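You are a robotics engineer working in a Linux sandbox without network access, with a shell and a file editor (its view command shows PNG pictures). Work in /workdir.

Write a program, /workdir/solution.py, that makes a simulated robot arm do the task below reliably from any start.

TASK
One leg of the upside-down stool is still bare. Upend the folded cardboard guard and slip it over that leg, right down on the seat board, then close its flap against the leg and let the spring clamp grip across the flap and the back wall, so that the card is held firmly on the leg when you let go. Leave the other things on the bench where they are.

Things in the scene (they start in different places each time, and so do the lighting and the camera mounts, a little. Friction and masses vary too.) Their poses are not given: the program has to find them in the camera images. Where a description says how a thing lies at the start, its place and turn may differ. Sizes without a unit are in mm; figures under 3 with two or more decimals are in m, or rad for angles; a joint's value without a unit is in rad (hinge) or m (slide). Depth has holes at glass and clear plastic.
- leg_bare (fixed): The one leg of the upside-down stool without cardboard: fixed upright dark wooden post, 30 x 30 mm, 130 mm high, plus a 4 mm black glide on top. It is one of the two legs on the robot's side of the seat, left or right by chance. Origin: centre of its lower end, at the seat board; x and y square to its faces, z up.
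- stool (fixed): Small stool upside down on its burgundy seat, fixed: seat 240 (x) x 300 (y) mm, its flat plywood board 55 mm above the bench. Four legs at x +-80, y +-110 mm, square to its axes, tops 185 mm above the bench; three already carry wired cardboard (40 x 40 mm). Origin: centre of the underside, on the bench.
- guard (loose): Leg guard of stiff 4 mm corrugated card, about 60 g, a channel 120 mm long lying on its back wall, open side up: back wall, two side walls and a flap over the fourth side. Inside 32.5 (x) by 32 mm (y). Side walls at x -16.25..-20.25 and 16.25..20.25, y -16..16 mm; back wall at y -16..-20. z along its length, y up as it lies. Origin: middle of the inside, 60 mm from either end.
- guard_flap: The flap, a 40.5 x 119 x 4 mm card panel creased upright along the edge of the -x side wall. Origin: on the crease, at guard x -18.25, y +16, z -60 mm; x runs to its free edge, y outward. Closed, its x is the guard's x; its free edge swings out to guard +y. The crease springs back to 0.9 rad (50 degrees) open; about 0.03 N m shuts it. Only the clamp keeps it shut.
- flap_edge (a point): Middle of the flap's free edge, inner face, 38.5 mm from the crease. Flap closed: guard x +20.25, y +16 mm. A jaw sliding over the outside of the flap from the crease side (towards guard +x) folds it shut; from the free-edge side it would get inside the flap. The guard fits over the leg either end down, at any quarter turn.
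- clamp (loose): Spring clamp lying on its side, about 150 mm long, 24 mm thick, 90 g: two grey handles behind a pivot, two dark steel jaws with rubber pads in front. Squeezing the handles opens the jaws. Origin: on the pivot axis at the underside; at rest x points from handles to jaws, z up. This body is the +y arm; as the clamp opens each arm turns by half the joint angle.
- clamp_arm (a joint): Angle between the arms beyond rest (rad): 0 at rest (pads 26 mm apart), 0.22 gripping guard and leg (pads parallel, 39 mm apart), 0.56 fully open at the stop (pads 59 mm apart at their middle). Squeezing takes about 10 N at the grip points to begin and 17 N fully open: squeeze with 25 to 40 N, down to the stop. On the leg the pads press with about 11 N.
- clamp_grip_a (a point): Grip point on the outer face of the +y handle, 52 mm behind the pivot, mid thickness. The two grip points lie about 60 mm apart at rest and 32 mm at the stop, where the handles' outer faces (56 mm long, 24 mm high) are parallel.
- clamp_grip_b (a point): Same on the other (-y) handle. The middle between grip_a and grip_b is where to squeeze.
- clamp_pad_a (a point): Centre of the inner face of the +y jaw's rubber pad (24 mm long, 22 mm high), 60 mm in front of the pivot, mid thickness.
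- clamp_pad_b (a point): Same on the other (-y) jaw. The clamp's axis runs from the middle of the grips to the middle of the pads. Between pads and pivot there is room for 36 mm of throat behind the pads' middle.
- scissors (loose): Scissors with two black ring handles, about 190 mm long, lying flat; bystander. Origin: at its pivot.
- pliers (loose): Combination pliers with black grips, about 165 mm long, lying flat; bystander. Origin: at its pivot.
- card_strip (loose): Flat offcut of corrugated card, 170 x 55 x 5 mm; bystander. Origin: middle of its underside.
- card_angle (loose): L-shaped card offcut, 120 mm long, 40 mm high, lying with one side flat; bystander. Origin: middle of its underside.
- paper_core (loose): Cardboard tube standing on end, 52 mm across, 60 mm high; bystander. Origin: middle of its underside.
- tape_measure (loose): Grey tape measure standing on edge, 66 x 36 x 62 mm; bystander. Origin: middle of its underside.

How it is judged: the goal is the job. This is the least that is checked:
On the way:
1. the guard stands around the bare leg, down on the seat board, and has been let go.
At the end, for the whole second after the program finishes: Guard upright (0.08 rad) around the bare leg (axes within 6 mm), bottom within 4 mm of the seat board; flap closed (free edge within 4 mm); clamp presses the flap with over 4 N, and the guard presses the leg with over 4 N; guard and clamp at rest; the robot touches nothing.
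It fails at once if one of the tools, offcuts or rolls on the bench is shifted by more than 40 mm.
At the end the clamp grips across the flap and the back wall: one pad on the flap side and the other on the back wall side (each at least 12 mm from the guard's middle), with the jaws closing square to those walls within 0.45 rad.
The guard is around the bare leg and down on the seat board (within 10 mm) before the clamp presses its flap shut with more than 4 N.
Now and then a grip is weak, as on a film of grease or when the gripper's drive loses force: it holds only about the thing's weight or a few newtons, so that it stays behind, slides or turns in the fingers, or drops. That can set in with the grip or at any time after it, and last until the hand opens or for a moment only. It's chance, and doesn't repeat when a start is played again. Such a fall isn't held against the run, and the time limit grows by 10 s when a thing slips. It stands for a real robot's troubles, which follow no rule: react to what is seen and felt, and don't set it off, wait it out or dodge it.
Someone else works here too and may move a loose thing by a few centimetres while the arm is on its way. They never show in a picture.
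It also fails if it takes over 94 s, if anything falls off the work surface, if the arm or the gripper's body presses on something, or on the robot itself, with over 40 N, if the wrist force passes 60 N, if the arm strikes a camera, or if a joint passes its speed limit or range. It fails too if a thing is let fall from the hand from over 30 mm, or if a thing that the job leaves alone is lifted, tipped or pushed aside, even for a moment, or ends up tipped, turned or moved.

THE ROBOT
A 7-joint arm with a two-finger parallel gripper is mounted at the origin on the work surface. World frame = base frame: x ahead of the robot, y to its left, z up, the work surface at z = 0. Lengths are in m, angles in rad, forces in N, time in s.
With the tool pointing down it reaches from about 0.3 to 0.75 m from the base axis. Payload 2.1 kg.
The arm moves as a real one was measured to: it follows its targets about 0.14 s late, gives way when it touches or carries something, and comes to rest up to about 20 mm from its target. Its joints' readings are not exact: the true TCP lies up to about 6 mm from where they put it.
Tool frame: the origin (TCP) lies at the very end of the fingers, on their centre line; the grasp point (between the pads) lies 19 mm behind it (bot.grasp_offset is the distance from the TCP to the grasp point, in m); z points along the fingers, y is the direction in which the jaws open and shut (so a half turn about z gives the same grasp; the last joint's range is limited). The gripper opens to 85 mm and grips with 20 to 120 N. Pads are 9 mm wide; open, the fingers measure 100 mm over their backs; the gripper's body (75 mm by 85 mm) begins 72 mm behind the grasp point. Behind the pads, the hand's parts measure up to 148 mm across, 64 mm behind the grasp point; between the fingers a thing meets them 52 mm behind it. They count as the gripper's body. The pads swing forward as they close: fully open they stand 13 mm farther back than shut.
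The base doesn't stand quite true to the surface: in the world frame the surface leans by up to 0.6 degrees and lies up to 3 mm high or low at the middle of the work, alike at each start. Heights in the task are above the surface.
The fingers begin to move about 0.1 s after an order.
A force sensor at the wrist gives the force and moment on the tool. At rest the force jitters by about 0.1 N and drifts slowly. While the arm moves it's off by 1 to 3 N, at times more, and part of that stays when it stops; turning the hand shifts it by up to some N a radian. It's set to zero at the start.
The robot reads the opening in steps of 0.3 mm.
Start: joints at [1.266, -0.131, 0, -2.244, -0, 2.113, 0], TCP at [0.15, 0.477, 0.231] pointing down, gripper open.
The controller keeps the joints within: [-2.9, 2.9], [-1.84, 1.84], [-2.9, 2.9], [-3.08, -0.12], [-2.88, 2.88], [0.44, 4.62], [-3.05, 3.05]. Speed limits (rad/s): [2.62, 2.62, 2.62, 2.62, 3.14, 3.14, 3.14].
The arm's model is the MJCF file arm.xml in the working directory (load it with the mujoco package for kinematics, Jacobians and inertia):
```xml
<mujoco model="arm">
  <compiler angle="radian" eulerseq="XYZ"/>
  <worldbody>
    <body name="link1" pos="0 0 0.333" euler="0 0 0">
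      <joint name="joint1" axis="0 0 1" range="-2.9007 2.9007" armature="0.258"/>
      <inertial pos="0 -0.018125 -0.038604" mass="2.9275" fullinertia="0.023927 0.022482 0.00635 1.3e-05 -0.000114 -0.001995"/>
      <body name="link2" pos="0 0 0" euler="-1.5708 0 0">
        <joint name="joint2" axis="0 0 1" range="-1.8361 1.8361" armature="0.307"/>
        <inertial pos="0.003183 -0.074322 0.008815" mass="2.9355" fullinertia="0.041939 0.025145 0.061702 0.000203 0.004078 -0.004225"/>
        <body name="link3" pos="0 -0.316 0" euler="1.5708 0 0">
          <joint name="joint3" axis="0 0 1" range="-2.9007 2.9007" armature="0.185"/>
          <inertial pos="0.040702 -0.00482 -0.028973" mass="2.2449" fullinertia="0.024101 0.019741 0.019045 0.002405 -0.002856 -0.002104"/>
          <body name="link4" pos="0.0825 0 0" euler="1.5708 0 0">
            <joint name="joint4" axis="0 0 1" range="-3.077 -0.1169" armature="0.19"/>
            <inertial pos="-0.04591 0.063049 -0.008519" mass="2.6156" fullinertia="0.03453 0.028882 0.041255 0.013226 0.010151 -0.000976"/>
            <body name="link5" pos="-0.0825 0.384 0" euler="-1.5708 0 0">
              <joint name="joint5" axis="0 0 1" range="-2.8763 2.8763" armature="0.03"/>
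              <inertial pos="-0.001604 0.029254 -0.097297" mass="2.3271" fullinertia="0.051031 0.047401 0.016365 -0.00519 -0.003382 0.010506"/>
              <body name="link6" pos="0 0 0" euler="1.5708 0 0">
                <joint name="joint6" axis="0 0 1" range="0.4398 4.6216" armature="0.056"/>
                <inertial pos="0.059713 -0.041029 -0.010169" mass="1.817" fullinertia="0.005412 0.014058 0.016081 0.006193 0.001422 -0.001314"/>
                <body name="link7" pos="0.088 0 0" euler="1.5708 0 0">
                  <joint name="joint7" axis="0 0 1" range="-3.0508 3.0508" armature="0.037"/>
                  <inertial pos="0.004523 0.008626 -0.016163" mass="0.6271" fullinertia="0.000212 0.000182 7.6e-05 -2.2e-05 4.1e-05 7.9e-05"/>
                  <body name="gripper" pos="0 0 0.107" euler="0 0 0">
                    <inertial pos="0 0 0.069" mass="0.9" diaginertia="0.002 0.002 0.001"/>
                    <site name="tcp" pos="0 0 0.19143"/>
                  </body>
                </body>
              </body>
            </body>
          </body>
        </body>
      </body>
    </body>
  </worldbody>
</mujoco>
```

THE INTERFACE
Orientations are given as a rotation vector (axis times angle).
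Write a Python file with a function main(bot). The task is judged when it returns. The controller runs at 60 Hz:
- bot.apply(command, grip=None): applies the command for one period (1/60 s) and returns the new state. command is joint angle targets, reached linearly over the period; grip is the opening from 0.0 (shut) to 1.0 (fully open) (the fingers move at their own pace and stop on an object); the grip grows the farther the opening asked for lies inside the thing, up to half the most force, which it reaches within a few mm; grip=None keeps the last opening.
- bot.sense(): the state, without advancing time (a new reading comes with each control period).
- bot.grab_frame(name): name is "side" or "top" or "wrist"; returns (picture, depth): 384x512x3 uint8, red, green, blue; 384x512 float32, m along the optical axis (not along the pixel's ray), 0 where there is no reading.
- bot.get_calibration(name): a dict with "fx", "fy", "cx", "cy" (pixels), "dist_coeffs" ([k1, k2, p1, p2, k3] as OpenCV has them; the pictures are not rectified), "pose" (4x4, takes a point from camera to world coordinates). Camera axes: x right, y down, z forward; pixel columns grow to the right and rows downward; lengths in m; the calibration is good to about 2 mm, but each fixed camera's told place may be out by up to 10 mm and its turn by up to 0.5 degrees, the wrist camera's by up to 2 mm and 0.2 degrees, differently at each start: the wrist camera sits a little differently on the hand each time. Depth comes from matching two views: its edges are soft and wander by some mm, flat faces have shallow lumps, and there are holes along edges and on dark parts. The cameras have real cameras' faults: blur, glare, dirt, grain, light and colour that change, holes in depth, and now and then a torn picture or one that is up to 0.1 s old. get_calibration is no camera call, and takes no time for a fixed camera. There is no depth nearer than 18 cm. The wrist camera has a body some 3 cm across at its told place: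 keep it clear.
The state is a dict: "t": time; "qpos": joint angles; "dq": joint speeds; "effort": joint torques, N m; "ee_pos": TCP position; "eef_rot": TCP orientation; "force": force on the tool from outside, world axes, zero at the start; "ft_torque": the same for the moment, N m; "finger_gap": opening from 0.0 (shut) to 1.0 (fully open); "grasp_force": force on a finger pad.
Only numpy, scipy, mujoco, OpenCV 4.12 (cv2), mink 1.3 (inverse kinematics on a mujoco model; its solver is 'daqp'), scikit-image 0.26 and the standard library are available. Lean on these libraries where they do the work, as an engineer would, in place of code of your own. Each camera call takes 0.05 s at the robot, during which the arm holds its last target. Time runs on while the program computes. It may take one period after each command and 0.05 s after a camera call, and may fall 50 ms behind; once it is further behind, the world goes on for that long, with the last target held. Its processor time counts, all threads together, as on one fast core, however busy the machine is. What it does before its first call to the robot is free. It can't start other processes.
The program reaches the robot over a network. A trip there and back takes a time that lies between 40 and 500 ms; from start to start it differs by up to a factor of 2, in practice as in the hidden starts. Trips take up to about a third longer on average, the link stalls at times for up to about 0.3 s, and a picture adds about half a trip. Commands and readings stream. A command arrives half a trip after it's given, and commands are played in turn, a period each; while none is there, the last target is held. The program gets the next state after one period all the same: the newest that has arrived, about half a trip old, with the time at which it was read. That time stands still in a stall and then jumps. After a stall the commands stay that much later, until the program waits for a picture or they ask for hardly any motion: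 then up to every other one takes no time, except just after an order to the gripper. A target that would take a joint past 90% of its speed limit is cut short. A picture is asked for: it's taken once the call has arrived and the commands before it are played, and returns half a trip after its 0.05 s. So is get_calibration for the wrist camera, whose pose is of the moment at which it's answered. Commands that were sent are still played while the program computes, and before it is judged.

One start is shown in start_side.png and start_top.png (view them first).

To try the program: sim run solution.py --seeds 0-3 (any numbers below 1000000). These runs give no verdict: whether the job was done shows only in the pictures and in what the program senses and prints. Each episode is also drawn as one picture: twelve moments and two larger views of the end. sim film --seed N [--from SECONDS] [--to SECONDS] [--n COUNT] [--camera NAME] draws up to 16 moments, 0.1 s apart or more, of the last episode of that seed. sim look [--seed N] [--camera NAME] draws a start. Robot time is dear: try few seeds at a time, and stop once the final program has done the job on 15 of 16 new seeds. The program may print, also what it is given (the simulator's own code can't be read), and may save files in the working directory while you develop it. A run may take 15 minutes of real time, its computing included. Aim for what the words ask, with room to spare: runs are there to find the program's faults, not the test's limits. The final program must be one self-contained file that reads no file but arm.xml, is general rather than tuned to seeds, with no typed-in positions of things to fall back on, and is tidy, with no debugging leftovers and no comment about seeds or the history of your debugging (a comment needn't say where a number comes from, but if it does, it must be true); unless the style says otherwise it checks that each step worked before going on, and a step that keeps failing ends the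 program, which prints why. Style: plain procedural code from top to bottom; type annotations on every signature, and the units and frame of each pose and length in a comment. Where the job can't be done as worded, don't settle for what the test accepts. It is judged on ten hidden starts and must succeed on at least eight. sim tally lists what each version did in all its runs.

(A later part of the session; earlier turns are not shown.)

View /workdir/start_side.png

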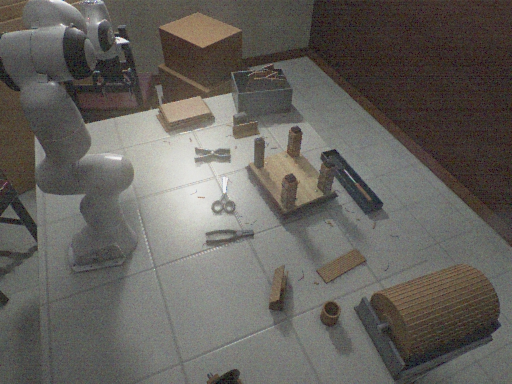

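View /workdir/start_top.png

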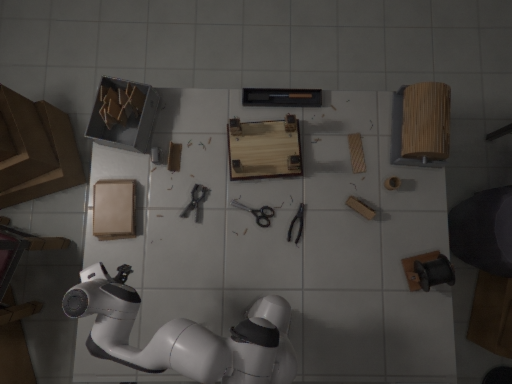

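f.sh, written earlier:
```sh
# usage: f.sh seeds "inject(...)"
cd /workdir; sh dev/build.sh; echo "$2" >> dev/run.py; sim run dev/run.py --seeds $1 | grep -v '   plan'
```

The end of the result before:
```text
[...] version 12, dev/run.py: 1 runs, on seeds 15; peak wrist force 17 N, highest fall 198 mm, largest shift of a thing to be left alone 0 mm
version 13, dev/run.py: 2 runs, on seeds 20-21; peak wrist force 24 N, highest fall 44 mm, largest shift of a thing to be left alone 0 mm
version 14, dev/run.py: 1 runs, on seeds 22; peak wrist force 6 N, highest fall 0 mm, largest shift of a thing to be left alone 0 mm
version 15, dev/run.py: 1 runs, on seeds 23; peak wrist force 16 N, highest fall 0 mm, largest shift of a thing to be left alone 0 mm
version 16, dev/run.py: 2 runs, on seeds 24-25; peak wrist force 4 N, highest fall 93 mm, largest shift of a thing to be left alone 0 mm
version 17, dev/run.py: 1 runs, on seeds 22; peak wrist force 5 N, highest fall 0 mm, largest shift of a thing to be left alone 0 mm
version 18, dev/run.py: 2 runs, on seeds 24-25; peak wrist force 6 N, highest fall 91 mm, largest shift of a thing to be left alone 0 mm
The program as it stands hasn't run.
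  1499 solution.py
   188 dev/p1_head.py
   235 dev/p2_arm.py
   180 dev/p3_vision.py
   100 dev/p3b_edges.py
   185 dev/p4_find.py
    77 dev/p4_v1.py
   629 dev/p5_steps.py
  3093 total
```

```bash
cd /workdir; sed -n 315,478p solution.py
```

```bash
cd /workdir; sed -n 760,1120p solution.py
```

```bash
cd /workdir; sed -n 1120,1500p solution.py; cat dev/ed.py dev/f.sh
```

```text
    torque = inertial + damping @ speed + friction + TORQUE_BIAS + arm.trim
    target = q + np.linalg.solve(stiffness, torque) + 0.5 * gain * np.clip(error, -0.02, 0.02)
    target = np.clip(target, MODEL.jnt_range[:, 0] + 0.04, MODEL.jnt_range[:, 1] - 0.04)
    arm.state = arm.bot.apply(target, arm.grip)


def hold(arm: Record, duration: float, stiff: bool = True) -> None:
    """Keep the present reference for duration (s)."""
    for _ in range(round(duration / PERIOD)):
        tick(arm, arm.q, np.zeros(7), np.zeros(7), stiff)


def tool_now(arm: Record) -> Array:
    """World pose of the TCP by the newest joint readings."""
    return tool_pose(arm.state["qpos"])


def settle(arm: Record, tolerance: float, patience: float = 1.2) -> None:
    """Wait until the TCP rests within tolerance (m) of the reference, or patience (s) runs out."""
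    goal, calm = tool_pose(arm.q), 0
    for _ in range(round(patience / PERIOD) + arm.lag):
        hold(arm, PERIOD)
        error = inverse(goal) @ tool_now(arm)
        near = np.linalg.norm(error[:3, 3]) < tolerance and np.linalg.norm(turn_of(error)) < 8 * tolerance
        calm = calm + 1 if near and np.abs(arm.state["dq"]).max() < 0.015 else 0
        if calm >= 5:
            return


def follow(arm: Record, waypoints: Array, duration: float, stiff: bool = True,
           stop: Callable[[], bool] | None = None) -> bool:
    """Run smoothly through joint waypoints (rad) in duration (s) or more; False if stop cut it short."""
    spline = CubicSpline(np.linspace(0, 1, len(waypoints)), waypoints)
    span = np.abs(spline(np.linspace(0, 1, 20), 1)).max(0)
    duration = max(duration, 1.875 * (span / CRUISE).max(), np.sqrt(1.6 * span[:4].max()))
    u = np.linspace(0, 1, int(duration / PERIOD) + 3)
    path = spline(u ** 3 * (10 - 15 * u + 6 * u ** 2))
    speeds = np.gradient(path, PERIOD, axis=0)
    for q, speed, acceleration in zip(path, speeds, np.gradient(speeds, PERIOD, axis=0)):
        tick(arm, q, speed, acceleration, stiff)
        if stop is not None and stop():
            return False
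    return True


def move_line(arm: Record, goal: Array, speed: float, stiff: bool = True,
              stop: Callable[[], bool] | None = None) -> bool:
    """Move the TCP straight to the world pose goal at a mean speed (m/s); False if stop cut it short."""
    waypoints = line_waypoints(arm.q, [goal], 0.06)
    if waypoints is None:
        give_up("a straight move is out of the arm's reach")
    distance = np.linalg.norm(goal[:3, 3] - tool_pose(arm.q)[:3, 3])
    return follow(arm, waypoints, 0.25 + distance / speed, stiff, stop)


def travel(arm: Record, goal: Array, obstacles: Array, held: Array | None = None) -> None:
    """Swing to the joint angles goal (rad), arching over the obstacles (see clearance)."""
    share = np.linspace(0, 1, 21)
    wanted = np.minimum(0.05, np.minimum(clearance(arm.q, obstacles, held) + 0.12 * share,
                                         clearance(goal, obstacles, held) + 0.12 * (1 - share)) - 0.01)
    routes = []
    for arch in (0.0, 0.12, 0.25, 0.4, 0.6):  # rad by which the shoulder leans back midway
        waypoints = arm.q + np.outer(share, goal - arm.q)
        waypoints[:, 1] -= arch * np.sin(np.pi * share)
        room = np.array([clearance(q, obstacles, held) for q in waypoints])
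        routes.append(((room - wanted).min(), (room - np.minimum(wanted, 0)).min(), waypoints))
        if routes[-1][0] >= 0:
            break
    _, margin, waypoints = max(routes, key=itemgetter(0))
    if margin < -0.005:
        give_up("there is no free way for the arm")
    follow(arm, waypoints, 0.5)


def bumped(arm: Record, limit: float) -> Callable[[], bool]:
    """A test for a move: does the wrist force differ from now by over limit (N), longer than a graze?"""
    before, changes = np.array(arm.state["force"]), [0.0, 0.0]

    def test() -> bool:
        changes.append(np.linalg.norm(arm.state["force"] - before))
        return min(changes[-3:]) > limit

    return test


def finger_gap(arm: Record) -> float:
    """Distance (m) between the finger pads."""
    return arm.state["finger_gap"] * JAW_SPAN


def hand_is_empty(arm: Record) -> bool:
    """Whether the fingers have closed as far as ordered without meeting anything."""
    return arm.state["grasp_force"] < 1 and finger_gap(arm) < arm.grip * JAW_SPAN + 0.0004


def move_fingers(arm: Record, gap: float, speed: float = 0.15) -> None:
    """Order the fingers to gap (m) at speed (m/s), the arm giving way, and wait until they stop."""
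    count = int(abs(gap - arm.grip * JAW_SPAN) / speed / PERIOD) + 1
    for arm.grip in np.linspace(arm.grip, gap / JAW_SPAN, count + 1)[1:]:
        hold(arm, PERIOD, stiff=False)
    until = arm.state["t"] + 0.2 + arm.lag * PERIOD
    while arm.state["t"] < until:
        before = finger_gap(arm)
        hold(arm, PERIOD, stiff=False)
        if abs(finger_gap(arm) - before) > 0.001:
            until = max(until, arm.state["t"] + 0.1)


# ---------------------------------------------------------------- pictures

def make_view(picture: Array, depth: Array, calibration: dict[str, Any], camera: Array) -> Record:
    """Rectified picture and depth (m) with their world points (m); camera is its world pose."""
    matrix = np.array([[calibration["fx"], 0, calibration["cx"]],
                       [0, calibration["fy"], calibration["cy"]], [0, 0, 1]])
    maps = cv2.initUndistortRectifyMap(matrix, np.array(calibration["dist_coeffs"]), None, matrix,
                                       depth.shape[::-1], cv2.CV_32FC1)
    depth = cv2.remap(depth, *maps, cv2.INTER_NEAREST)
    picture = cv2.remap(picture.astype(np.float32), *maps, cv2.INTER_LINEAR,
                        borderMode=cv2.BORDER_REPLICATE)
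    block = np.ones((3, 3), np.uint8)
    step = cv2.dilate(depth, block) - cv2.erode(np.where(depth > 0, depth, np.float32(9)), block)
    rows, columns = np.nonzero((depth > 0) & (step < 0.05 * depth))  # no points afloat at edges
    rays = np.column_stack([columns, rows, np.ones(len(rows))]) @ np.linalg.inv(matrix).T
    return Record(picture=picture, depth=depth, matrix=matrix, camera=camera, eye=camera[:3, 3],
                  points=transform(camera, rays * depth[rows, columns, None]))


def look(arm: Record) -> Record:
    """A view from the wrist camera once the arm is still; its tool is the TCP's world pose."""
    hold(arm, 0.12, stiff=False)
    picture, depth = arm.bot.grab_frame("wrist")
    hold(arm, PERIOD, stiff=False)
    view = make_view(picture, depth, arm.lens, tool_now(arm) @ arm.mount)
    view.tool = tool_now(arm)
    return view


def project(view: Record, points: Array) -> tuple[Array, Array]:
    """Pixels (column, row) and depths (m) of world points (m)."""
    local = transform(inverse(view.camera), points)
    return (local @ view.matrix.T)[:, :2] / local[:, 2:], local[:, 2]


def thinned(points: Array, count: int) -> Array:
    """About count of the points, evenly picked."""
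    return points[::max(1, len(points) // count)]


def bench_plane(points: Array) -> Array:
    """(a, b, c) of the bench's plane z = a x + b y + c among world points (m)."""
    points = thinned(points[np.abs(points[:, 2]) < 0.025], 3000)
    if len(points) < 200:
        return np.zeros(3)
    terms = np.column_stack([points[:, :2], np.ones(len(points))])
    plane = np.array([0, 0, np.median(points[:, 2])])
    for band in (0.010, 0.005, 0.003):  # m
        on = np.abs(points[:, 2] - terms @ plane) < band
        plane = np.linalg.lstsq(terms[on], points[on, 2])[0]
    return plane


def heights(points: Array, plane: Array) -> Array:
    """Heights (m) of world points above a plane from bench_plane."""
    return points[..., 2] - points[..., :2] @ plane[:2] - plane[2]
```

```text
        heap = points[labels == label]
        centre, sides, degrees = cv2.minAreaRect(heap[:, :2].astype(np.float32))
        floor = -heights(np.array([*centre, 0]), plane)
        on_seat = (np.abs(transform(inverse(world.stool), heap)[:, :2]) < [0.12, 0.15]).all(1)
        floor += BOARD_HEIGHT * (on_seat.mean() > 0.6)
        if near is None or np.linalg.norm(centre - near[:2]) < 0.12:
            heaps.append(Record(points=heap, centre=np.array(centre), length=max(sides), width=min(sides),
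                                yaw=np.radians(degrees + 90 * (sides[1] > sides[0])), floor=floor,
                                height=np.percentile(heap[:, 2], 97) - floor))
    return heaps


def best_match(view: Record, shape: Shape, trials: list[tuple[Array, Array]], level: bool) -> Match:
    """The best fit of a shape among the trials, each world points (m) and a world pose to start from."""
    matches = [(0.0, np.eye(4))]
    for points, frame in trials:
        for _ in range(1 if level else 2):
            frame = fit_cloud(shape, frame, points, view.eye, level)
        misfit = face_distances(facing(shape, transform(inverse(frame), view.eye)),
                                transform(inverse(frame), thinned(points, 500)))
        confirmed, refuted = support(view, shape, frame, 0.006)
        matches.append((float(np.mean(np.abs(misfit) < 0.003) * np.sqrt(confirmed) * (1 - refuted)), frame))
    return max(matches, key=score_of)


def score_of(match: Match) -> float:
    """How well a match fits, 0 to 1."""
    return match[0]


def principal_axes(points: Array) -> tuple[Array, Array]:
    """The points' extents (m) along their principal axes, and those axes as rows, longest first."""
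    axes = np.linalg.svd(points - points.mean(0), full_matrices=False)[2]
    return np.ptp(np.percentile(points @ axes.T, [1, 99], axis=0), axis=0), axes


def find_guard(view: Record, world: Record, near: Array | None, fallen: bool) -> Match:
    """The guard lying on its back wall or, if it may have fallen, resting any way."""
    level, free = [], []
    for heap in loose_heaps(view, world, near):
        if 0.08 < heap.length < 0.2 and 0.025 < heap.width < 0.12 and 0.045 < heap.height < 0.08:
            for yaw in (heap.yaw, heap.yaw + np.pi):
                along = np.array([np.cos(yaw), np.sin(yaw), 0])
                level.append((heap.points, pose_from_axes([*heap.centre, heap.floor + 0.02],
                                                          np.cross(UP, along), along)))
        extents, axes = principal_axes(heap.points)
        if fallen and 0.085 < extents[0] < 0.15 and 0.025 < extents[1] < 0.09 and heap.height > 0.03:
            along = UP if abs(axes[0, 2]) > 0.85 else axes[0]
            across = np.cross(along, [1, 0, 0] if along is UP else UP)
            middle = [*heap.centre, heap.floor + heap.height / 2]
            start = pose_from_axes(middle, across / np.linalg.norm(across), along)
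            for flip, roll in product((0, np.pi), np.arange(4) * np.pi / 2):
                turned = start @ pose(rotvec=(flip, 0, 0)) @ pose(rotvec=roll * UP)
                free.append((heap.points, turned @ pose((0, -0.01, 0))))
    match = best_match(view, guard_shape(FLAP_OPEN - 0.05), level, True)
    if score_of(match) < 0.8:
        match = max(match, best_match(view, guard_shape(), free, False), key=score_of)
    return match


def find_clamp(view: Record, world: Record, near: Array | None, fallen: bool) -> Match:
    """The clamp lying on its side or, if it may have fallen, leaning or hanging on something."""
    level, free = [], []
    for heap in loose_heaps(view, world, near):
        if 0.1 < heap.length < 0.25 and 0.04 < heap.width < 0.16 and 0.017 < heap.height < 0.036:
            for yaw in heap.yaw + np.array([-0.15, 0.15, np.pi - 0.15, np.pi + 0.15]):
                level.append((heap.points, pose([*heap.centre, heap.floor], yaw * UP)))
        extents, axes = principal_axes(heap.points)
        if fallen and 0.09 < extents[0] < 0.19 and 0.035 < extents[1] < 0.11 and heap.height > 0.02:
            normal = axes[2] * np.sign(axes[2, 2])
            free += [(heap.points, pose_from_axes(heap.points.mean(0) - 0.02 * normal, sign * axes[0], normal))
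                     for sign in (1, -1)]
    match = best_match(view, clamp_shape(), level, True)
    for opening in (0.0, CLAMP_SHUT):
        if score_of(match) < 0.75:
            match = max(match, best_match(view, clamp_shape(opening), free, False), key=score_of)
    return match


def measure_leg(view: Record, leg: Array) -> Array | None:
    """World pose of the bare leg, refined from leg; None if the view does not bear it out."""
    points = view.points[inside(leg_shape(), leg, view.points, 0.012)]
    points = points[transform(inverse(leg), points)[:, 2] > 0.02]
    start = leg.copy()
    if len(points) > 100:
        start[:3, 3] = fit_cloud(leg_shape(), leg, points, view.eye)[:3, 3]
    found, _, quality = refine(view, leg_shape, start, LEG_HEIGHT * UP,
                               [0.003, 0.003, 0.003, 0.002, 0.002, 0.0005, 1])
    confirmed, refuted = support(view, leg_shape(), found, 0.004)
    return found if quality + confirmed > 0.8 and refuted < 0.2 else None


def measure_held_guard(view: Record, held: Array) -> Array | None:
    """Pose of the guard in the tool frame, refined from held; None if it is gone or has swung far."""
    grip = transform(inverse(held), -GRASP_DEPTH * UP)
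    best = (0.0, held)
    for swing, flap in ((0, 0.85), (0, 0.6), (0, 0.25), (0.13, 0.8), (-0.13, 0.8), (0.26, 0.8), (-0.26, 0.8)):
        start = view.tool @ held @ pose(grip, (swing, 0, 0)) @ pose(-grip)
        found, angle, quality = refine(view, guard_shape, start, grip,
                                       [0.002, 0.004, 0.004, 0.05, 0.008, 0.004, 0.1], flap)
        refuted = support(view, guard_shape(angle), found, 0.003)[1]
        if refuted < 0.1:
            best = max(best, (quality, inverse(view.tool) @ found), key=score_of)
        if score_of(best) > 0.75:
            break
    return best[1] if score_of(best) > 0.55 else None


def measure_held_clamp(view: Record, held: Array, tips: bool) -> Array | None:
    """Pose of the open clamp in the tool frame, refined from held; None if it is gone or has swung far.

    tips says whether the jaws' tips are in view.
    """
    grip = transform(inverse(held), -0.008 * UP)
    best = (0.0, held)
    for shift in ((0, 0, 0), (0, 0, 0.004), (0.005, 0, 0), (-0.005, 0, 0), (0, 0, -0.005)):  # m, clamp frame
        found, _, quality = refine(view, partial(clamp_shape, tips=tips), view.tool @ held @ pose(shift), grip,
                                   [0.005, 0.002, 0.002, 0.003, 0.03, 0.01, 0.005], CLAMP_OPEN)
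        best = max(best, (quality, inverse(view.tool) @ found), key=score_of)
        if score_of(best) > 0.55:
            break
    return best[1] if score_of(best) > 0.42 else None


# ---------------------------------------------------------------- the bench

def remember(world: Record, view: Record) -> None:
    """Bring the height map up to date with a view taken with an empty hand."""
    seen = cv2.morphologyEx(height_map([view]), cv2.MORPH_CLOSE, np.ones((3, 3), np.uint8))
    world.above = np.where(seen > -0.5, seen, world.above)


def obstacles(world: Record, *leave_out: tuple[Shape, Array]) -> Array:
    """Tops (world, m) of what stands on the bench, without the given shapes at their world poses."""
    coarse = np.zeros(MAP_SIZE)
    coarse[1::3, 1::3] = cv2.dilate(world.above, np.ones((3, 3), np.uint8))[1::3, 1::3]
    tops = map_tops(coarse, 0.008)
    for shape, frame in leave_out:
        tops = tops[~inside(shape, frame, tops, 0.018)]
    return tops


def overview(arm: Record, world: Record, bearing: float, tilt: float = 0.31) -> Record:
    """A view from high up at a bearing (rad) about the base, the tool tilted outward by tilt (rad)."""
    goal = pose(rotvec=bearing * UP) @ pose((0.45, 0, 0.34), (0, -tilt, 0)) @ pose(rotvec=(np.pi, 0, 0))
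    rest = EASY_POSTURE + bearing * np.eye(7)[0]
    travel(arm, solve_ik(goal, rest, rest, 0.2)[0], obstacles(world))
    settle(arm, 0.004, 0.3)
    view = look(arm)
    remember(world, view)
    return view


def survey(arm: Record) -> Record:
    """Look the bench over and start the record of the world."""
    calibration = arm.bot.get_calibration("top")
    top = make_view(*arm.bot.grab_frame("top"), calibration, calibration["pose"])
    top.points = top.points[top.points[:, 0] > 0.28]  # the robot itself starts nearer than this
    above = height_map([top])
    world = Record(above=np.where(above > 0.03, above, 0.0), seat=None, seat_costs={})
    views = [overview(arm, world, bearing) for bearing in (0.6, 0.0, -0.6)]
    world.stool, world.bare_side = find_stool(views)
    world.leg = world.stool @ pose((-0.08, 0.11 * world.bare_side, BOARD_HEIGHT))
    matches = [max((find(view, world, None, False) for view in views), key=score_of)
               for find in (find_guard, find_clamp)]
    world.guard, world.clamp = (frame if score > 0.5 else None for score, frame in matches)
    return world


def search(arm: Record, world: Record, name: str, find: Finder) -> Array:
    """World pose of a thing whose place is not known, looked for all over the bench."""
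    best = (0.0, np.eye(4))
    side = 0.6 * np.sign(arm.q[0] + arm.q[2])
    for bearing, tilt in ((0.0, 0.2), (side, 0.25), (-side, 0.25), (0.0, -0.1)):
        best = max(best, find(overview(arm, world, bearing, tilt), world, None, True), key=score_of)
        if score_of(best) > 0.65:
            break
    if score_of(best) < 0.48:
        give_up(f"the {name} was not found")
    return best[1]


# ---------------------------------------------------------------- picking up and laying back

def plan_routes(routes: list[tuple[list[Array], float]], around: Array,
                start: Array) -> tuple[float, int, Array] | None:
    """Choose among routes, each world TCP poses to be joined by straight lines and a cost of its own.

    A route must be in reach and clear of the obstacles around (see clearance); the arm is at the
    joint angles start (rad). Returns the cost, the route's index and the joint angles it begins at.
    """
    plans = []
    for index, (route, cost) in enumerate(routes):
        if plans and min(plan[0] for plan in plans) < cost + 0.3:
            continue
        for q in postures_for(route[-1]):
            back = line_waypoints(q, route[-2::-1], 0.12)
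            line = None if back is None else line_waypoints(back[-1], route[1:], 0.12)
            if line is None:
                continue
            room = min(clearance(waypoint, around) for waypoint in line)
            if room > -0.005:
                cramped = 60 * max(0.0, 0.015 - room) + 3 * (room < 0.003)
                plans.append((cost + max(map(strain, line)) + cramped
                              + 0.08 * np.abs(line[0] - start).max(), index, line[0]))
    return min(plans, key=itemgetter(0), default=None)


def pick_route(thing: Record, tool: Array) -> list[Array]:
    """World TCP poses from a look at a thing to its grasp at the world pose tool, and up."""
    return [tool @ pose(thing.standoff), tool, raised(tool, LIFT)]


def reach_for(arm: Record, world: Record, thing: Record, frame: Array) -> tuple[Array, Array] | None:
    """Bring the open fingers around a thing last seen at the world pose frame, looking again on the way.

    Returns its world pose and the grasp (TCP in its frame), or None if it is not there.
    """
    blocked = []  # world TCP poses that the hand did not get to
    for _ in range(ATTEMPTS):
        grasps = [grasp for grasp in thing.grasps(world, frame)
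                  if not any(is_near(frame @ grasp.tool, tool) for tool in blocked)]
        plan = plan_routes([(pick_route(thing, frame @ grasp.tool), grasp.cost) for grasp in grasps],
                           obstacles(world, (thing.shape, frame)), arm.q)
        if plan is None:
            break
        grasp, opening = grasps[plan[1]].tool, grasps[plan[1]].opening
        travel(arm, plan[2], obstacles(world))
        settle(arm, 0.003, 0.4)
        view = look(arm)
        score, seen = thing.find(view, world, frame[:3, 3], thing.fallen)
        if score < 0.45:
            view = look(arm)
            score, seen = thing.find(view, world, frame[:3, 3], True)
        remember(world, view)
        if score < 0.35:
            return None
        planned, frame = frame @ grasp, seen
        if not is_near(planned, frame @ grasp):
            continue
        start, arm.grip = tool_pose(arm.q), opening / JAW_SPAN
        if move_line(arm, frame @ grasp, 0.06 if thing.fallen else 0.1, stop=bumped(arm, 6)):
            settle(arm, 0.0015, 0.5)
            return frame, grasp
        say(arm, f"bumped into something on the way to the {thing.name}")
        move_line(arm, start, 0.12)
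        move_fingers(arm, JAW_SPAN)
        if thing.fallen:
            blocked.append(frame @ grasp)
        thing.fallen = True
        view = look(arm)
        remember(world, view)
        frame = max(thing.find(view, world, frame[:3, 3], True), (0.45, frame), key=score_of)[1]
    give_up(f"the {thing.name} lies where the hand cannot take it")


def lift(arm: Record, world: Record, thing: Record, frame: Array) -> None:
    """Raise the hand, and strike the thing that lay at the world pose frame off the height map."""
    tops = map_tops(world.above, 0.002)
    mine = inside(thing.shape, frame, tops, 0.015) & ~inside(stool_shape(0), world.stool, tops, 0.005)
    world.above[tuple(map_cells(tops[mine])[0].T)] = 0.0
    move_line(arm, raised(tool_pose(arm.q), LIFT), 0.16)
    settle(arm, 0.004, 0.2)


def back_off(arm: Record, distance: float = 0.11) -> None:
    """Open the fingers and draw the hand back along them by distance (m)."""
    move_fingers(arm, JAW_SPAN)
    move_line(arm, tool_pose(arm.q) @ pose(-distance * UP), 0.16)
    settle(arm, 0.004, 0.2)


def lay_back(arm: Record, world: Record, thing: Record) -> None:
    """Lay a thing that has shifted in the fingers down where it was first taken, and let go.

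    The hand comes down in an arc about the thing's far edge, so the bench turns it back if it hangs.
    """
    rest = tool_pose(thing.home_posture)
    spoke = transform(rest, -0.012 * UP) - thing.home_edge
    axis = np.cross(spoke, UP) / np.linalg.norm(spoke[:2])
    arc = [thing.home_posture]
    for angle in np.linspace(0, np.arctan2(np.linalg.norm(spoke[:2]), spoke[2]), 9)[1:]:
        goal = pose(transform(pose(rotvec=angle * axis), spoke) - spoke) @ rest
        arc.append(solve_ik(goal, arc[-1], arc[-1], 0.06)[0])
    above = raised(tool_pose(arc[-1]), 0.05)
    hanging = np.array([[*(rest[2, :3] * -depth), 0.03] for depth in (0.03, 0.09)])
    travel(arm, solve_ik(above, arc[-1], arc[-1], 0.06)[0], obstacles(world), hanging)
    move_line(arm, tool_pose(arc[-1]), 0.1, stop=bumped(arm, 15))
    follow(arm, np.array([arm.q] + arc[-2::-1]), 1.8, stop=bumped(arm, 25))
    move_fingers(arm, 0.065, 0.07)
    back_off(arm)


def recover(arm: Record, world: Record, thing: Record) -> Array | None:
    """Free the hand after a bad grip; returns the thing's world pose if that is known."""
    thing.fallen = True
    if hand_is_empty(arm):
        say(arm, f"the {thing.name} is not in the hand")
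        move_fingers(arm, JAW_SPAN)
        return None
    say(arm, f"the {thing.name} has shifted in the fingers; laying it back")
    lay_back(arm, world, thing)
    return thing.home


def mark_home(arm: Record, thing: Record, frame: Array, far_edge: Any) -> None:
    """Note where a thing was first taken: its world pose, the posture, and its far edge (its frame, m)."""
    if thing.home is None:
        thing.home, thing.home_posture, thing.home_edge = frame, arm.q, transform(frame, far_edge)


def balls_for(held: Array, centres: Any, radius: float) -> Array:
    """Balls (see clearance) of a radius (m) at centres (m) in a thing's frame; held is its tool-frame pose."""
    return np.column_stack([transform(held, centres), np.full(len(centres), radius)])


# ---------------------------------------------------------------- the guard

def guard_grasp(end: int, quarter: int, slant: float) -> Array:
    """Pose of the TCP in the guard's frame (m) for a grasp near its +z (end 1) or -z (end -1) end.

    The tool leans by slant (rad) from the guard's length, the camera on the side of the other end.
    quarter counts quarter turns around the guard from the flap's side.
    """
    along = np.array([0, -np.sin(slant), -np.cos(slant)])
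    grasp = pose_from_axes(GUARD_GRIP + GRASP_DEPTH * along, np.cross(along, [1, 0, 0]), along)
    turned = pose((0, FLAP_ROOM * (quarter % 2), 0), (0, np.pi * (end < 0), 0))
    return turned @ pose(rotvec=quarter * np.pi / 2 * UP) @ grasp


def guard_grasps(world: Record, guard: Array) -> list[Record]:
    """Grasps from above on the guard at this world pose, the cheapest first.

    Each has the TCP's pose in the thing's frame (tool), the fingers' opening beforehand (m), and a
    cost, which here includes that of putting the guard on the leg afterwards.
    """
    grasps = []
    for quarter, (slant, cost), end in product(range(4), SLANTS.items(), (1, -1)):
        grasp = guard_grasp(end, quarter, slant)
        tool = guard @ grasp
        if tool[2, 2] < -0.45 and abs(tool[2, 1]) < 0.6:
            if (end, slant) not in world.seat_costs:
                plan = plan_seat(world, inverse(guard_grasp(end, 0, slant)), EASY_POSTURE)
                world.seat_costs[end, slant] = plan[0] if plan else np.inf
            grasps.append(Record(tool=grasp, opening=JAW_SPAN,
                                 cost=cost + world.seat_costs[end, slant] + 4 * (quarter > 0)))
    return sorted((grasp for grasp in grasps if np.isfinite(grasp.cost)), key=attrgetter("cost"))


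def guard_balls(held: Array) -> Array:
    """Balls (see clearance) around the guard at this pose in the tool frame."""
    return balls_for(held, [[0, 0.01, z] for z in (-0.035, 0, 0.035)], 0.04)


def look_at_guard(arm: Record, held: Array) -> tuple[Record, Array | None]:
    """A view, and the guard's pose in the tool frame refined from held; None unless it is held near there."""
    for _ in range(2):
        view = look(arm)
        measured = None if hand_is_empty(arm) else measure_held_guard(view, held)
        if measured is not None:
            break
```

```text
            break
    return view, measured


def standing(held: Array, yaw: float) -> Array:
    """Pose of the guard upright over an origin, held end up, its x axis at yaw (rad) about z."""
    flip = np.pi * (inverse(held)[2, 3] < 0)
    return pose(GUARD_HALF * UP, yaw * UP) @ pose(rotvec=(flip, 0, 0))


def stand_up(arm: Record, world: Record, thing: Record, held: Array) -> Array:
    """Stand the guard, held by the wrong walls, on end so that it can be taken from its flap's side.

    held is its pose in the tool frame; returns its world pose.
    """
    spot = pose([*thing.home[:2, 3], thing.home[2, 3] - 0.02])
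    around, options = obstacles(world), []
    for yaw in np.arange(8) * np.pi / 4:
        guard = spot @ standing(held, yaw)
        tool, regrasp = guard @ inverse(held), guard @ guard_grasp(int(np.sign(guard[2, 2])), 0, 0.785)
        put = plan_routes([([raised(tool, 0.04), tool, tool @ pose(-0.11 * UP)], 0.0)], around, arm.q)
        take = put and plan_routes([(pick_route(thing, regrasp), 0.0)], around, put[2])
        if take:
            options.append((put[0] + take[0], guard, put[2]))
    if not options:
        give_up("there is no room to stand the guard up")
    _, guard, q = min(options, key=itemgetter(0))
    travel(arm, q, around, guard_balls(held))
    settle(arm, 0.003, 0.4)
    move_line(arm, raised(guard @ inverse(held), -0.012), 0.035, stop=bumped(arm, 3))
    move_fingers(arm, 0.06, 0.06)
    back_off(arm)
    return guard


def plan_seat(world: Record, held: Array, start: Array) -> tuple[float, Array, Array] | None:
    """Choose how the guard, at the pose held in the tool frame, is to sit on the leg.

    The clamp needs room on the crease's side: best towards the robot, else outward, else inward.
    Returns the cost from the joint angles start (rad), the guard's pose in the leg's frame, and the
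    joint angles from which to view guard and leg.
    """
    outward = -world.bare_side * np.pi / 2
    seats, routes = [], []
    for yaw, cost in ((0.0, 0.0), (outward, 0.5), (-outward, 2.0)):
        seats.append(standing(held, yaw))
        tool = world.leg @ seats[-1] @ inverse(held)
        # Higher, to the side and further back (m), so that the camera sees the leg past the guard.
        aside = raised(tool, 0.17) @ pose([0, 0.045, 0] + 0.03 * held[:3, 1])
        routes.append(([aside, raised(tool, 0.16), tool, tool @ pose(-0.11 * UP)], cost))
    plan = plan_routes(routes, obstacles(world, (leg_shape(), world.leg)), start)
    return plan and (plan[0], seats[plan[1]], plan[2])


def slip_over(arm: Record, world: Record, seat: Array, held: Array) -> str:
    """From the viewing posture, bring the guard down over the leg to the pose seat (leg's frame).

    held is its pose in the tool frame. Returns "down", "slipped" or "blocked"; unless it is "down"
    the guard is left clear above the leg.
    """
    def tool_at(height: float, offset: Any = (0, 0)) -> Array:
        """World TCP pose with the guard's lower end at height (m) over the board, offset in its x, y (m)."""
        return world.leg @ pose(height * UP) @ seat @ pose((offset[0], offset[1], 0)) @ inverse(held)

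    def height_now() -> float:
        """Height (m) of the guard's lower end over the board."""
        return (inverse(world.leg) @ tool_now(arm) @ held)[2, 3] - GUARD_HALF

    def offset_now() -> Array:
        """Offset (m) of the guard's lower end from the leg's axis, along the guard's x and y."""
        return transform(inverse(world.leg @ seat) @ tool_now(arm) @ held, -GUARD_HALF * seat[2, :3])[:2]

    for _ in range(3):
        view, held = look_at_guard(arm, held)
        if held is None:
            return "slipped"
        leg = measure_leg(view, world.leg)
        if leg is not None:
            break
    else:
        give_up("the bare leg was not seen where the survey put it")
    world.leg = leg

    # There is more play on the flap's side than at the back wall, so the leg enters nearer the flap.
    # A long run-in lets the joints get over their friction; how far the arm still strays is taken
    # off the next try.
    stray = np.zeros(2)
    for step in 0.0015 * np.array([(0, -1), (0, -1), (0, -2), (1, -1), (-1, -1), (0, 0), (2, -1), (-2, -1)]):
        offset = step - stray
        move_line(arm, tool_at(LEG_HEIGHT + 0.032, offset), 0.09)
        settle(arm, 0.002, 0.2)
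        move_line(arm, tool_at(LEG_HEIGHT - 0.015, offset), 0.03, stop=bumped(arm, 4))
        hold(arm, arm.lag * PERIOD, stiff=False)
        measured = look_at_guard(arm, held)[1]
        if measured is None:
            move_line(arm, tool_at(LEG_HEIGHT + 0.04, offset), 0.08)
            return "slipped"
        stray = offset_now() - offset
        if np.linalg.norm((inverse(held) @ measured)[:3, 3]) > 0.004:
            held = measured
        if height_now() < LEG_HEIGHT - 0.007:
            break
        held = measured
    else:
        move_line(arm, tool_at(LEG_HEIGHT + 0.04), 0.08)
        return "blocked"

    offset = (offset_now()[0], 0.0003)  # the back wall is brought up to the leg on the way down
    for stiff, enough in ((True, 0.005), (False, 0.010)):  # if it jams, the arm gives way sideways
        move_line(arm, tool_at(-0.002, offset), 0.07, stiff, bumped(arm, 15))
        hold(arm, 0.1 + arm.lag * PERIOD, stiff)
        if height_now() < enough:
            return "down"
        if hand_is_empty(arm):
            break
    move_line(arm, tool_at(LEG_HEIGHT + 0.04, offset), 0.08, stiff=False)
    return "blocked"


def is_seated(world: Record, guard: Array) -> bool:
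    """Whether the guard at this world pose stands around the leg, down on the board.

    It has some play towards its back wall while the flap is open.
    """
    local = inverse(world.leg) @ guard
    return (np.linalg.norm(local[:2, 3]) < 0.015 and abs(local[2, 3] - GUARD_HALF) < 0.007
            and abs(local[2, 2]) > 0.98)


def see_seated(arm: Record, world: Record, seat: Array) -> bool:
    """Whether the wrist camera shows the guard on the leg, about the pose seat in the leg's frame."""
    for back in (0.001, 0.005):  # m towards the back wall
        view = look(arm)
        guard, flap, _ = refine(view, guard_shape, world.leg @ seat @ pose((0, -back, 0)), (0, 0, 0),
                                [0.002, 0.004, 0.004, 0.01, 0.01, 0.03, 0.1], FLAP_OPEN)
        confirmed = support(view, guard_shape(flap), guard, 0.004)[0]
        if confirmed > 0.45 and is_seated(world, guard):
            return True
    return False


def fit_guard(arm: Record, world: Record) -> Array:
    """Take the guard, upend it and leave it on the leg; returns its pose in the leg's frame."""
    thing = Record(name="guard", shape=guard_shape(), find=find_guard, grasps=guard_grasps,
                   standoff=(-0.02, 0, -0.11), home=None, fallen=False)
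    frame, seat = world.guard, None
    for _ in range(ATTEMPTS):
        if frame is None:
            frame = search(arm, world, thing.name, find_guard)
            if seat is not None and is_seated(world, frame):
                return seat
        reached = reach_for(arm, world, thing, frame)
        if reached is None:
            frame = None
            continue
        frame, grasp = reached
        held = inverse(grasp)
        mark_home(arm, thing, frame, (0, -0.02, -GUARD_HALF * np.sign(grasp[2, 3])))
        from_flap_side, across_flap = grasp[1, 2] < -0.3, abs(grasp[1, 1]) > 0.5
        move_fingers(arm, GUARD_SQUEEZE - 0.002 * across_flap)
        if arm.state["grasp_force"] < 10 or finger_gap(arm) > 0.043:
            say(arm, "no firm grip on the guard")
            back_off(arm)
            continue
        lift(arm, world, thing, frame)
        if not from_flap_side:
            held[:3, 3] += FLAP_ROOM * held[:3, 1] * across_flap  # the closing fingers centre it
            frame = stand_up(arm, world, thing, held)
            continue
        held = look_at_guard(arm, held)[1]
        if held is None:
            frame = recover(arm, world, thing)
            continue
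        say(arm, "holding the guard")

        plan = plan_seat(world, held, arm.q)
        if plan is None:
            say(arm, "the leg is out of reach with this grip")
            frame = recover(arm, world, thing)
            continue
        _, seat, q = plan
        travel(arm, q, obstacles(world), guard_balls(held))
        settle(arm, 0.003, 0.4)
        outcome = slip_over(arm, world, seat, held)
        if outcome != "down":
            say(arm, f"the guard did not go over the leg: {outcome}")
            frame = recover(arm, world, thing)
            if frame is not None:
                continue
        # Let go or lost, the guard may be on the leg now.
        move_fingers(arm, JAW_SPAN)
        move_line(arm, world.leg @ seat @ inverse(held) @ pose(-0.11 * UP), 0.15)
        settle(arm, 0.003, 0.3)
        if see_seated(arm, world, seat):
            return seat
        frame, thing.fallen = None, True
    give_up("the guard could not be put on the leg")


# ---------------------------------------------------------------- the clamp

def clamp_grasps(world: Record, clamp: Array) -> list[Record]:
    """Grasps (see guard_grasps) on the clamp, the camera over its jaws.

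    The first squeezes both handles; the others pinch one, to get the clamp out of a tight spot.
    """
    down = pose_from_axes(np.zeros(3), np.array([-1.0, 0, 0]), -UP)
    return [Record(tool=pose((-0.052, 0, 0)) @ down, opening=JAW_SPAN, cost=0.0)] + [
        Record(tool=pose((-0.058, 0.0285 * side, 0.004), -0.28 * side * UP) @ down, opening=0.04, cost=2.5)
        for side in (1, -1)]


def clamp_balls(held: Array) -> Array:
    """Balls (see clearance) around the clamp at this pose in the tool frame."""
    return balls_for(held, [[x, 0, 0.012] for x in (-0.05, 0, 0.05)], 0.03)


def clamp_is_open(arm: Record) -> bool:
    """Whether the fingers hold the clamp's handles squeezed to their stop."""
    return arm.state["grasp_force"] > 10 and finger_gap(arm) < 0.034


def look_at_clamp(arm: Record, held: Array, tips: bool = True) -> tuple[Record, Array | None]:
    """A view, and the clamp's pose in the tool frame refined from held; None unless it is held open there."""
    for _ in range(2):
        view = look(arm)
        measured = measure_held_clamp(view, held, tips) if clamp_is_open(arm) else None
        if measured is not None:
            break
    return view, measured


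def fetch_out(arm: Record, world: Record, thing: Record, frame: Array, grasp: Array) -> Array | None:
    """Carry the clamp by one handle from the world pose frame to where it first lay.

    grasp is the TCP's pose in its frame. Returns its new world pose, or None if it was lost.
    """
    say(arm, "the clamp lies in a tight spot; moving it")
    move_fingers(arm, 0.005)
    lift(arm, world, thing, frame)
    tool = thing.home @ grasp
    plan = plan_routes([([raised(tool, 0.05), tool, raised(tool, LIFT)], 0.0)], obstacles(world), arm.q)
    if plan is None:
        give_up("there is no room to put the clamp down")
    travel(arm, plan[2], obstacles(world), clamp_balls(inverse(grasp)))
    lost = hand_is_empty(arm)
    move_line(arm, raised(tool, -0.002), 0.03, stop=bumped(arm, 4))
    move_fingers(arm, 0.04)
    move_line(arm, raised(tool, LIFT), 0.16)
    move_fingers(arm, JAW_SPAN)
    return None if lost else thing.home


def clamp_place(world: Record) -> Array:
    """World pose of the open clamp astride the guard, its handles on the crease's side."""
    yaw = np.arctan2(world.seat[1, 0], world.seat[0, 0])
    return world.leg @ pose(rotvec=yaw * UP) @ pose((-CLAMP_REACH, 0, CLAMP_LEVEL))


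def push_on(arm: Record, world: Record, held: Array) -> bool:
    """Slide the open clamp, at the pose held in the tool frame, over flap and back wall from the crease.

    False if it is blocked or has shifted in the fingers; the hand has then drawn back from the guard.
    """
    def tool_at(offset: Any) -> Array:
        """World TCP pose with the clamp offset from its place (m, in its own frame)."""
        return clamp_place(world) @ pose(offset) @ inverse(held)

    before, high = np.array([-0.048, 0, 0]), 0.11 * UP  # m, clamp frame
    aside = np.array([0.03, 0.095, 0]) + high  # the camera sees past the jaws
    route = [tool_at(offset) for offset in (aside, before + high, before, (0, 0, 0), 0.13 * UP)]
    plan = plan_routes([(route, 0.0)], obstacles(world, (leg_shape(), world.leg)), arm.q)
    if plan is None:
        give_up("the leg cannot be reached with the clamp")
    travel(arm, plan[2], obstacles(world), clamp_balls(held))
    settle(arm, 0.003, 0.4)
    view, held = look_at_clamp(arm, held)
    if held is None:
        return False
    found, flap, _ = refine(view, partial(covered_shape, world.seat), world.leg, LEG_HEIGHT * UP,
                            [0.005, 0.005, 0.003, 0.001, 0.001, 0.0005, 0.05], FLAP_OPEN)
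    confirmed = support(view, covered_shape(world.seat, flap), found, 0.004)[0]
    if confirmed > 0.3:
        world.leg = found

    move_line(arm, tool_at(before + high), 0.16)
    clear = move_line(arm, tool_at(before), 0.13, stop=bumped(arm, 6))
    if clear:
        settle(arm, 0.0015, 0.4)
        clear = move_line(arm, tool_at((0, 0, 0)), 0.05, stop=bumped(arm, 10))
        settle(arm, 0.0015, 0.4)
        measured = look_at_clamp(arm, held, tips=False)[1]
        if clear and measured is not None and abs((inverse(held) @ measured)[0, 3]) < 0.006:
            return True
        move_line(arm, tool_at(before), 0.08)
    move_line(arm, tool_at(before + 1.2 * high), 0.14)
    return False


def job_is_done(arm: Record, world: Record) -> bool:
    """Whether the wrist camera, above the leg, shows the guard still down and its flap shut.

    Only the clamp can keep the flap shut.
    """
    for _ in range(2):
        view = look(arm)
        leg = refine(view, partial(covered_shape, world.seat), world.leg, LEG_HEIGHT * UP,
                     [0.003, 0.003, 0.003, 0.001, 0.001, 0.01, 0.001])[0]
        points = transform(inverse(leg), view.points)  # m, leg's frame
        radius = np.abs(points[:, :2]).max(1)
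        upper = (radius < 0.06) & (points[:, 2] > 0.1)
        rim = points[upper & (radius > 0.017) & (radius < 0.02), 2]
        card = transform(inverse(world.seat), points[upper])  # m, guard's frame
        flap = card[card[:, 0] > 0, 1]
        if min(len(rim), len(flap)) < 30:
            continue
        if abs(np.median(rim) - 2 * GUARD_HALF) < 0.004 and np.percentile(flap, 96) < 0.0235:
            return True
    return False


def fit_clamp(arm: Record, world: Record) -> None:
    """Take the clamp and leave it gripping the guard."""
    thing = Record(name="clamp", shape=clamp_shape(), find=find_clamp, grasps=clamp_grasps,
                   standoff=(0, 0, -0.13), home=None, fallen=False)
    frame = world.clamp
    for _ in range(ATTEMPTS):
        if frame is None:
            frame = search(arm, world, thing.name, find_clamp)
        reached = reach_for(arm, world, thing, frame)
        if reached is None:
            frame = None
            continue
        frame, grasp = reached
        mark_home(arm, thing, frame, (0.072, 0, 0))
        if abs(grasp[1, 3]) > 0.01:
            frame = fetch_out(arm, world, thing, frame, grasp)
            continue
        # The squeeze is finished off the bench, where the opening jaws cannot push anything aside.
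        move_fingers(arm, 0.066)
        move_fingers(arm, 0.048, 0.06)
        on_guard = np.linalg.norm(transform(inverse(world.leg) @ frame, (0.06, 0, 0))[:2]) < 0.035
        if not on_guard:
            move_line(arm, raised(tool_pose(arm.q), 0.02), 0.06)
        move_fingers(arm, CLAMP_SQUEEZE, 0.06)
        if not clamp_is_open(arm):
            say(arm, "no firm grip on the clamp")
            move_line(arm, frame @ grasp, 0.03, stop=bumped(arm, 4))
            move_fingers(arm, 0.066, 0.06)
            back_off(arm, 0.13)
            thing.fallen = True
            continue
        if on_guard:
            move_line(arm, pose(-0.05 * frame[:3, 0]) @ tool_pose(arm.q), 0.06)
        lift(arm, world, thing, frame)
        # As the handles close, the pivot moves ahead and the finger pads carry the clamp forward.
        held = look_at_clamp(arm, inverse(pose((-0.007, 0, 0.003)) @ grasp))[1]
        if held is None or not push_on(arm, world, held):
            frame = recover(arm, world, thing)
            continue
        move_fingers(arm, 0.056, 0.04)
        back_off(arm, 0.13)
        if job_is_done(arm, world):
            say(arm, "the clamp holds the flap shut on the leg")
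            return
        say(arm, "the clamp does not hold the flap shut")
        frame, thing.fallen = None, True
    give_up("the clamp could not be put on the guard")


def main(bot: Any) -> None:
    """Do the job, or print why it could not be done."""
    arm = connect(bot)
    try:
        world = survey(arm)
        world.seat = fit_guard(arm, world)
        say(arm, "the guard stands on the board, around the leg")
        fit_clamp(arm, world)
    except RuntimeError as reason:
        say(arm, f"giving up: {reason}")
def sub(f,a,b):
    f='/workdir/dev/'+f+'.py';s=open(f).read();assert s.count(a)==1,(f,a,s.count(a));open(f,'w').write(s.replace(a,b))
def span(f,a,b,new):
    f='/workdir/dev/'+f+'.py';s=open(f).read();i=s.index(a);j=s.index(b,i);open(f,'w').write(s[:i]+new+s[j:])
# usage: f.sh seeds "inject(...)"
cd /workdir; sh dev/build.sh; echo "$2" >> dev/run.py; sim run dev/run.py --seeds $1 | grep -v '   plan'
```

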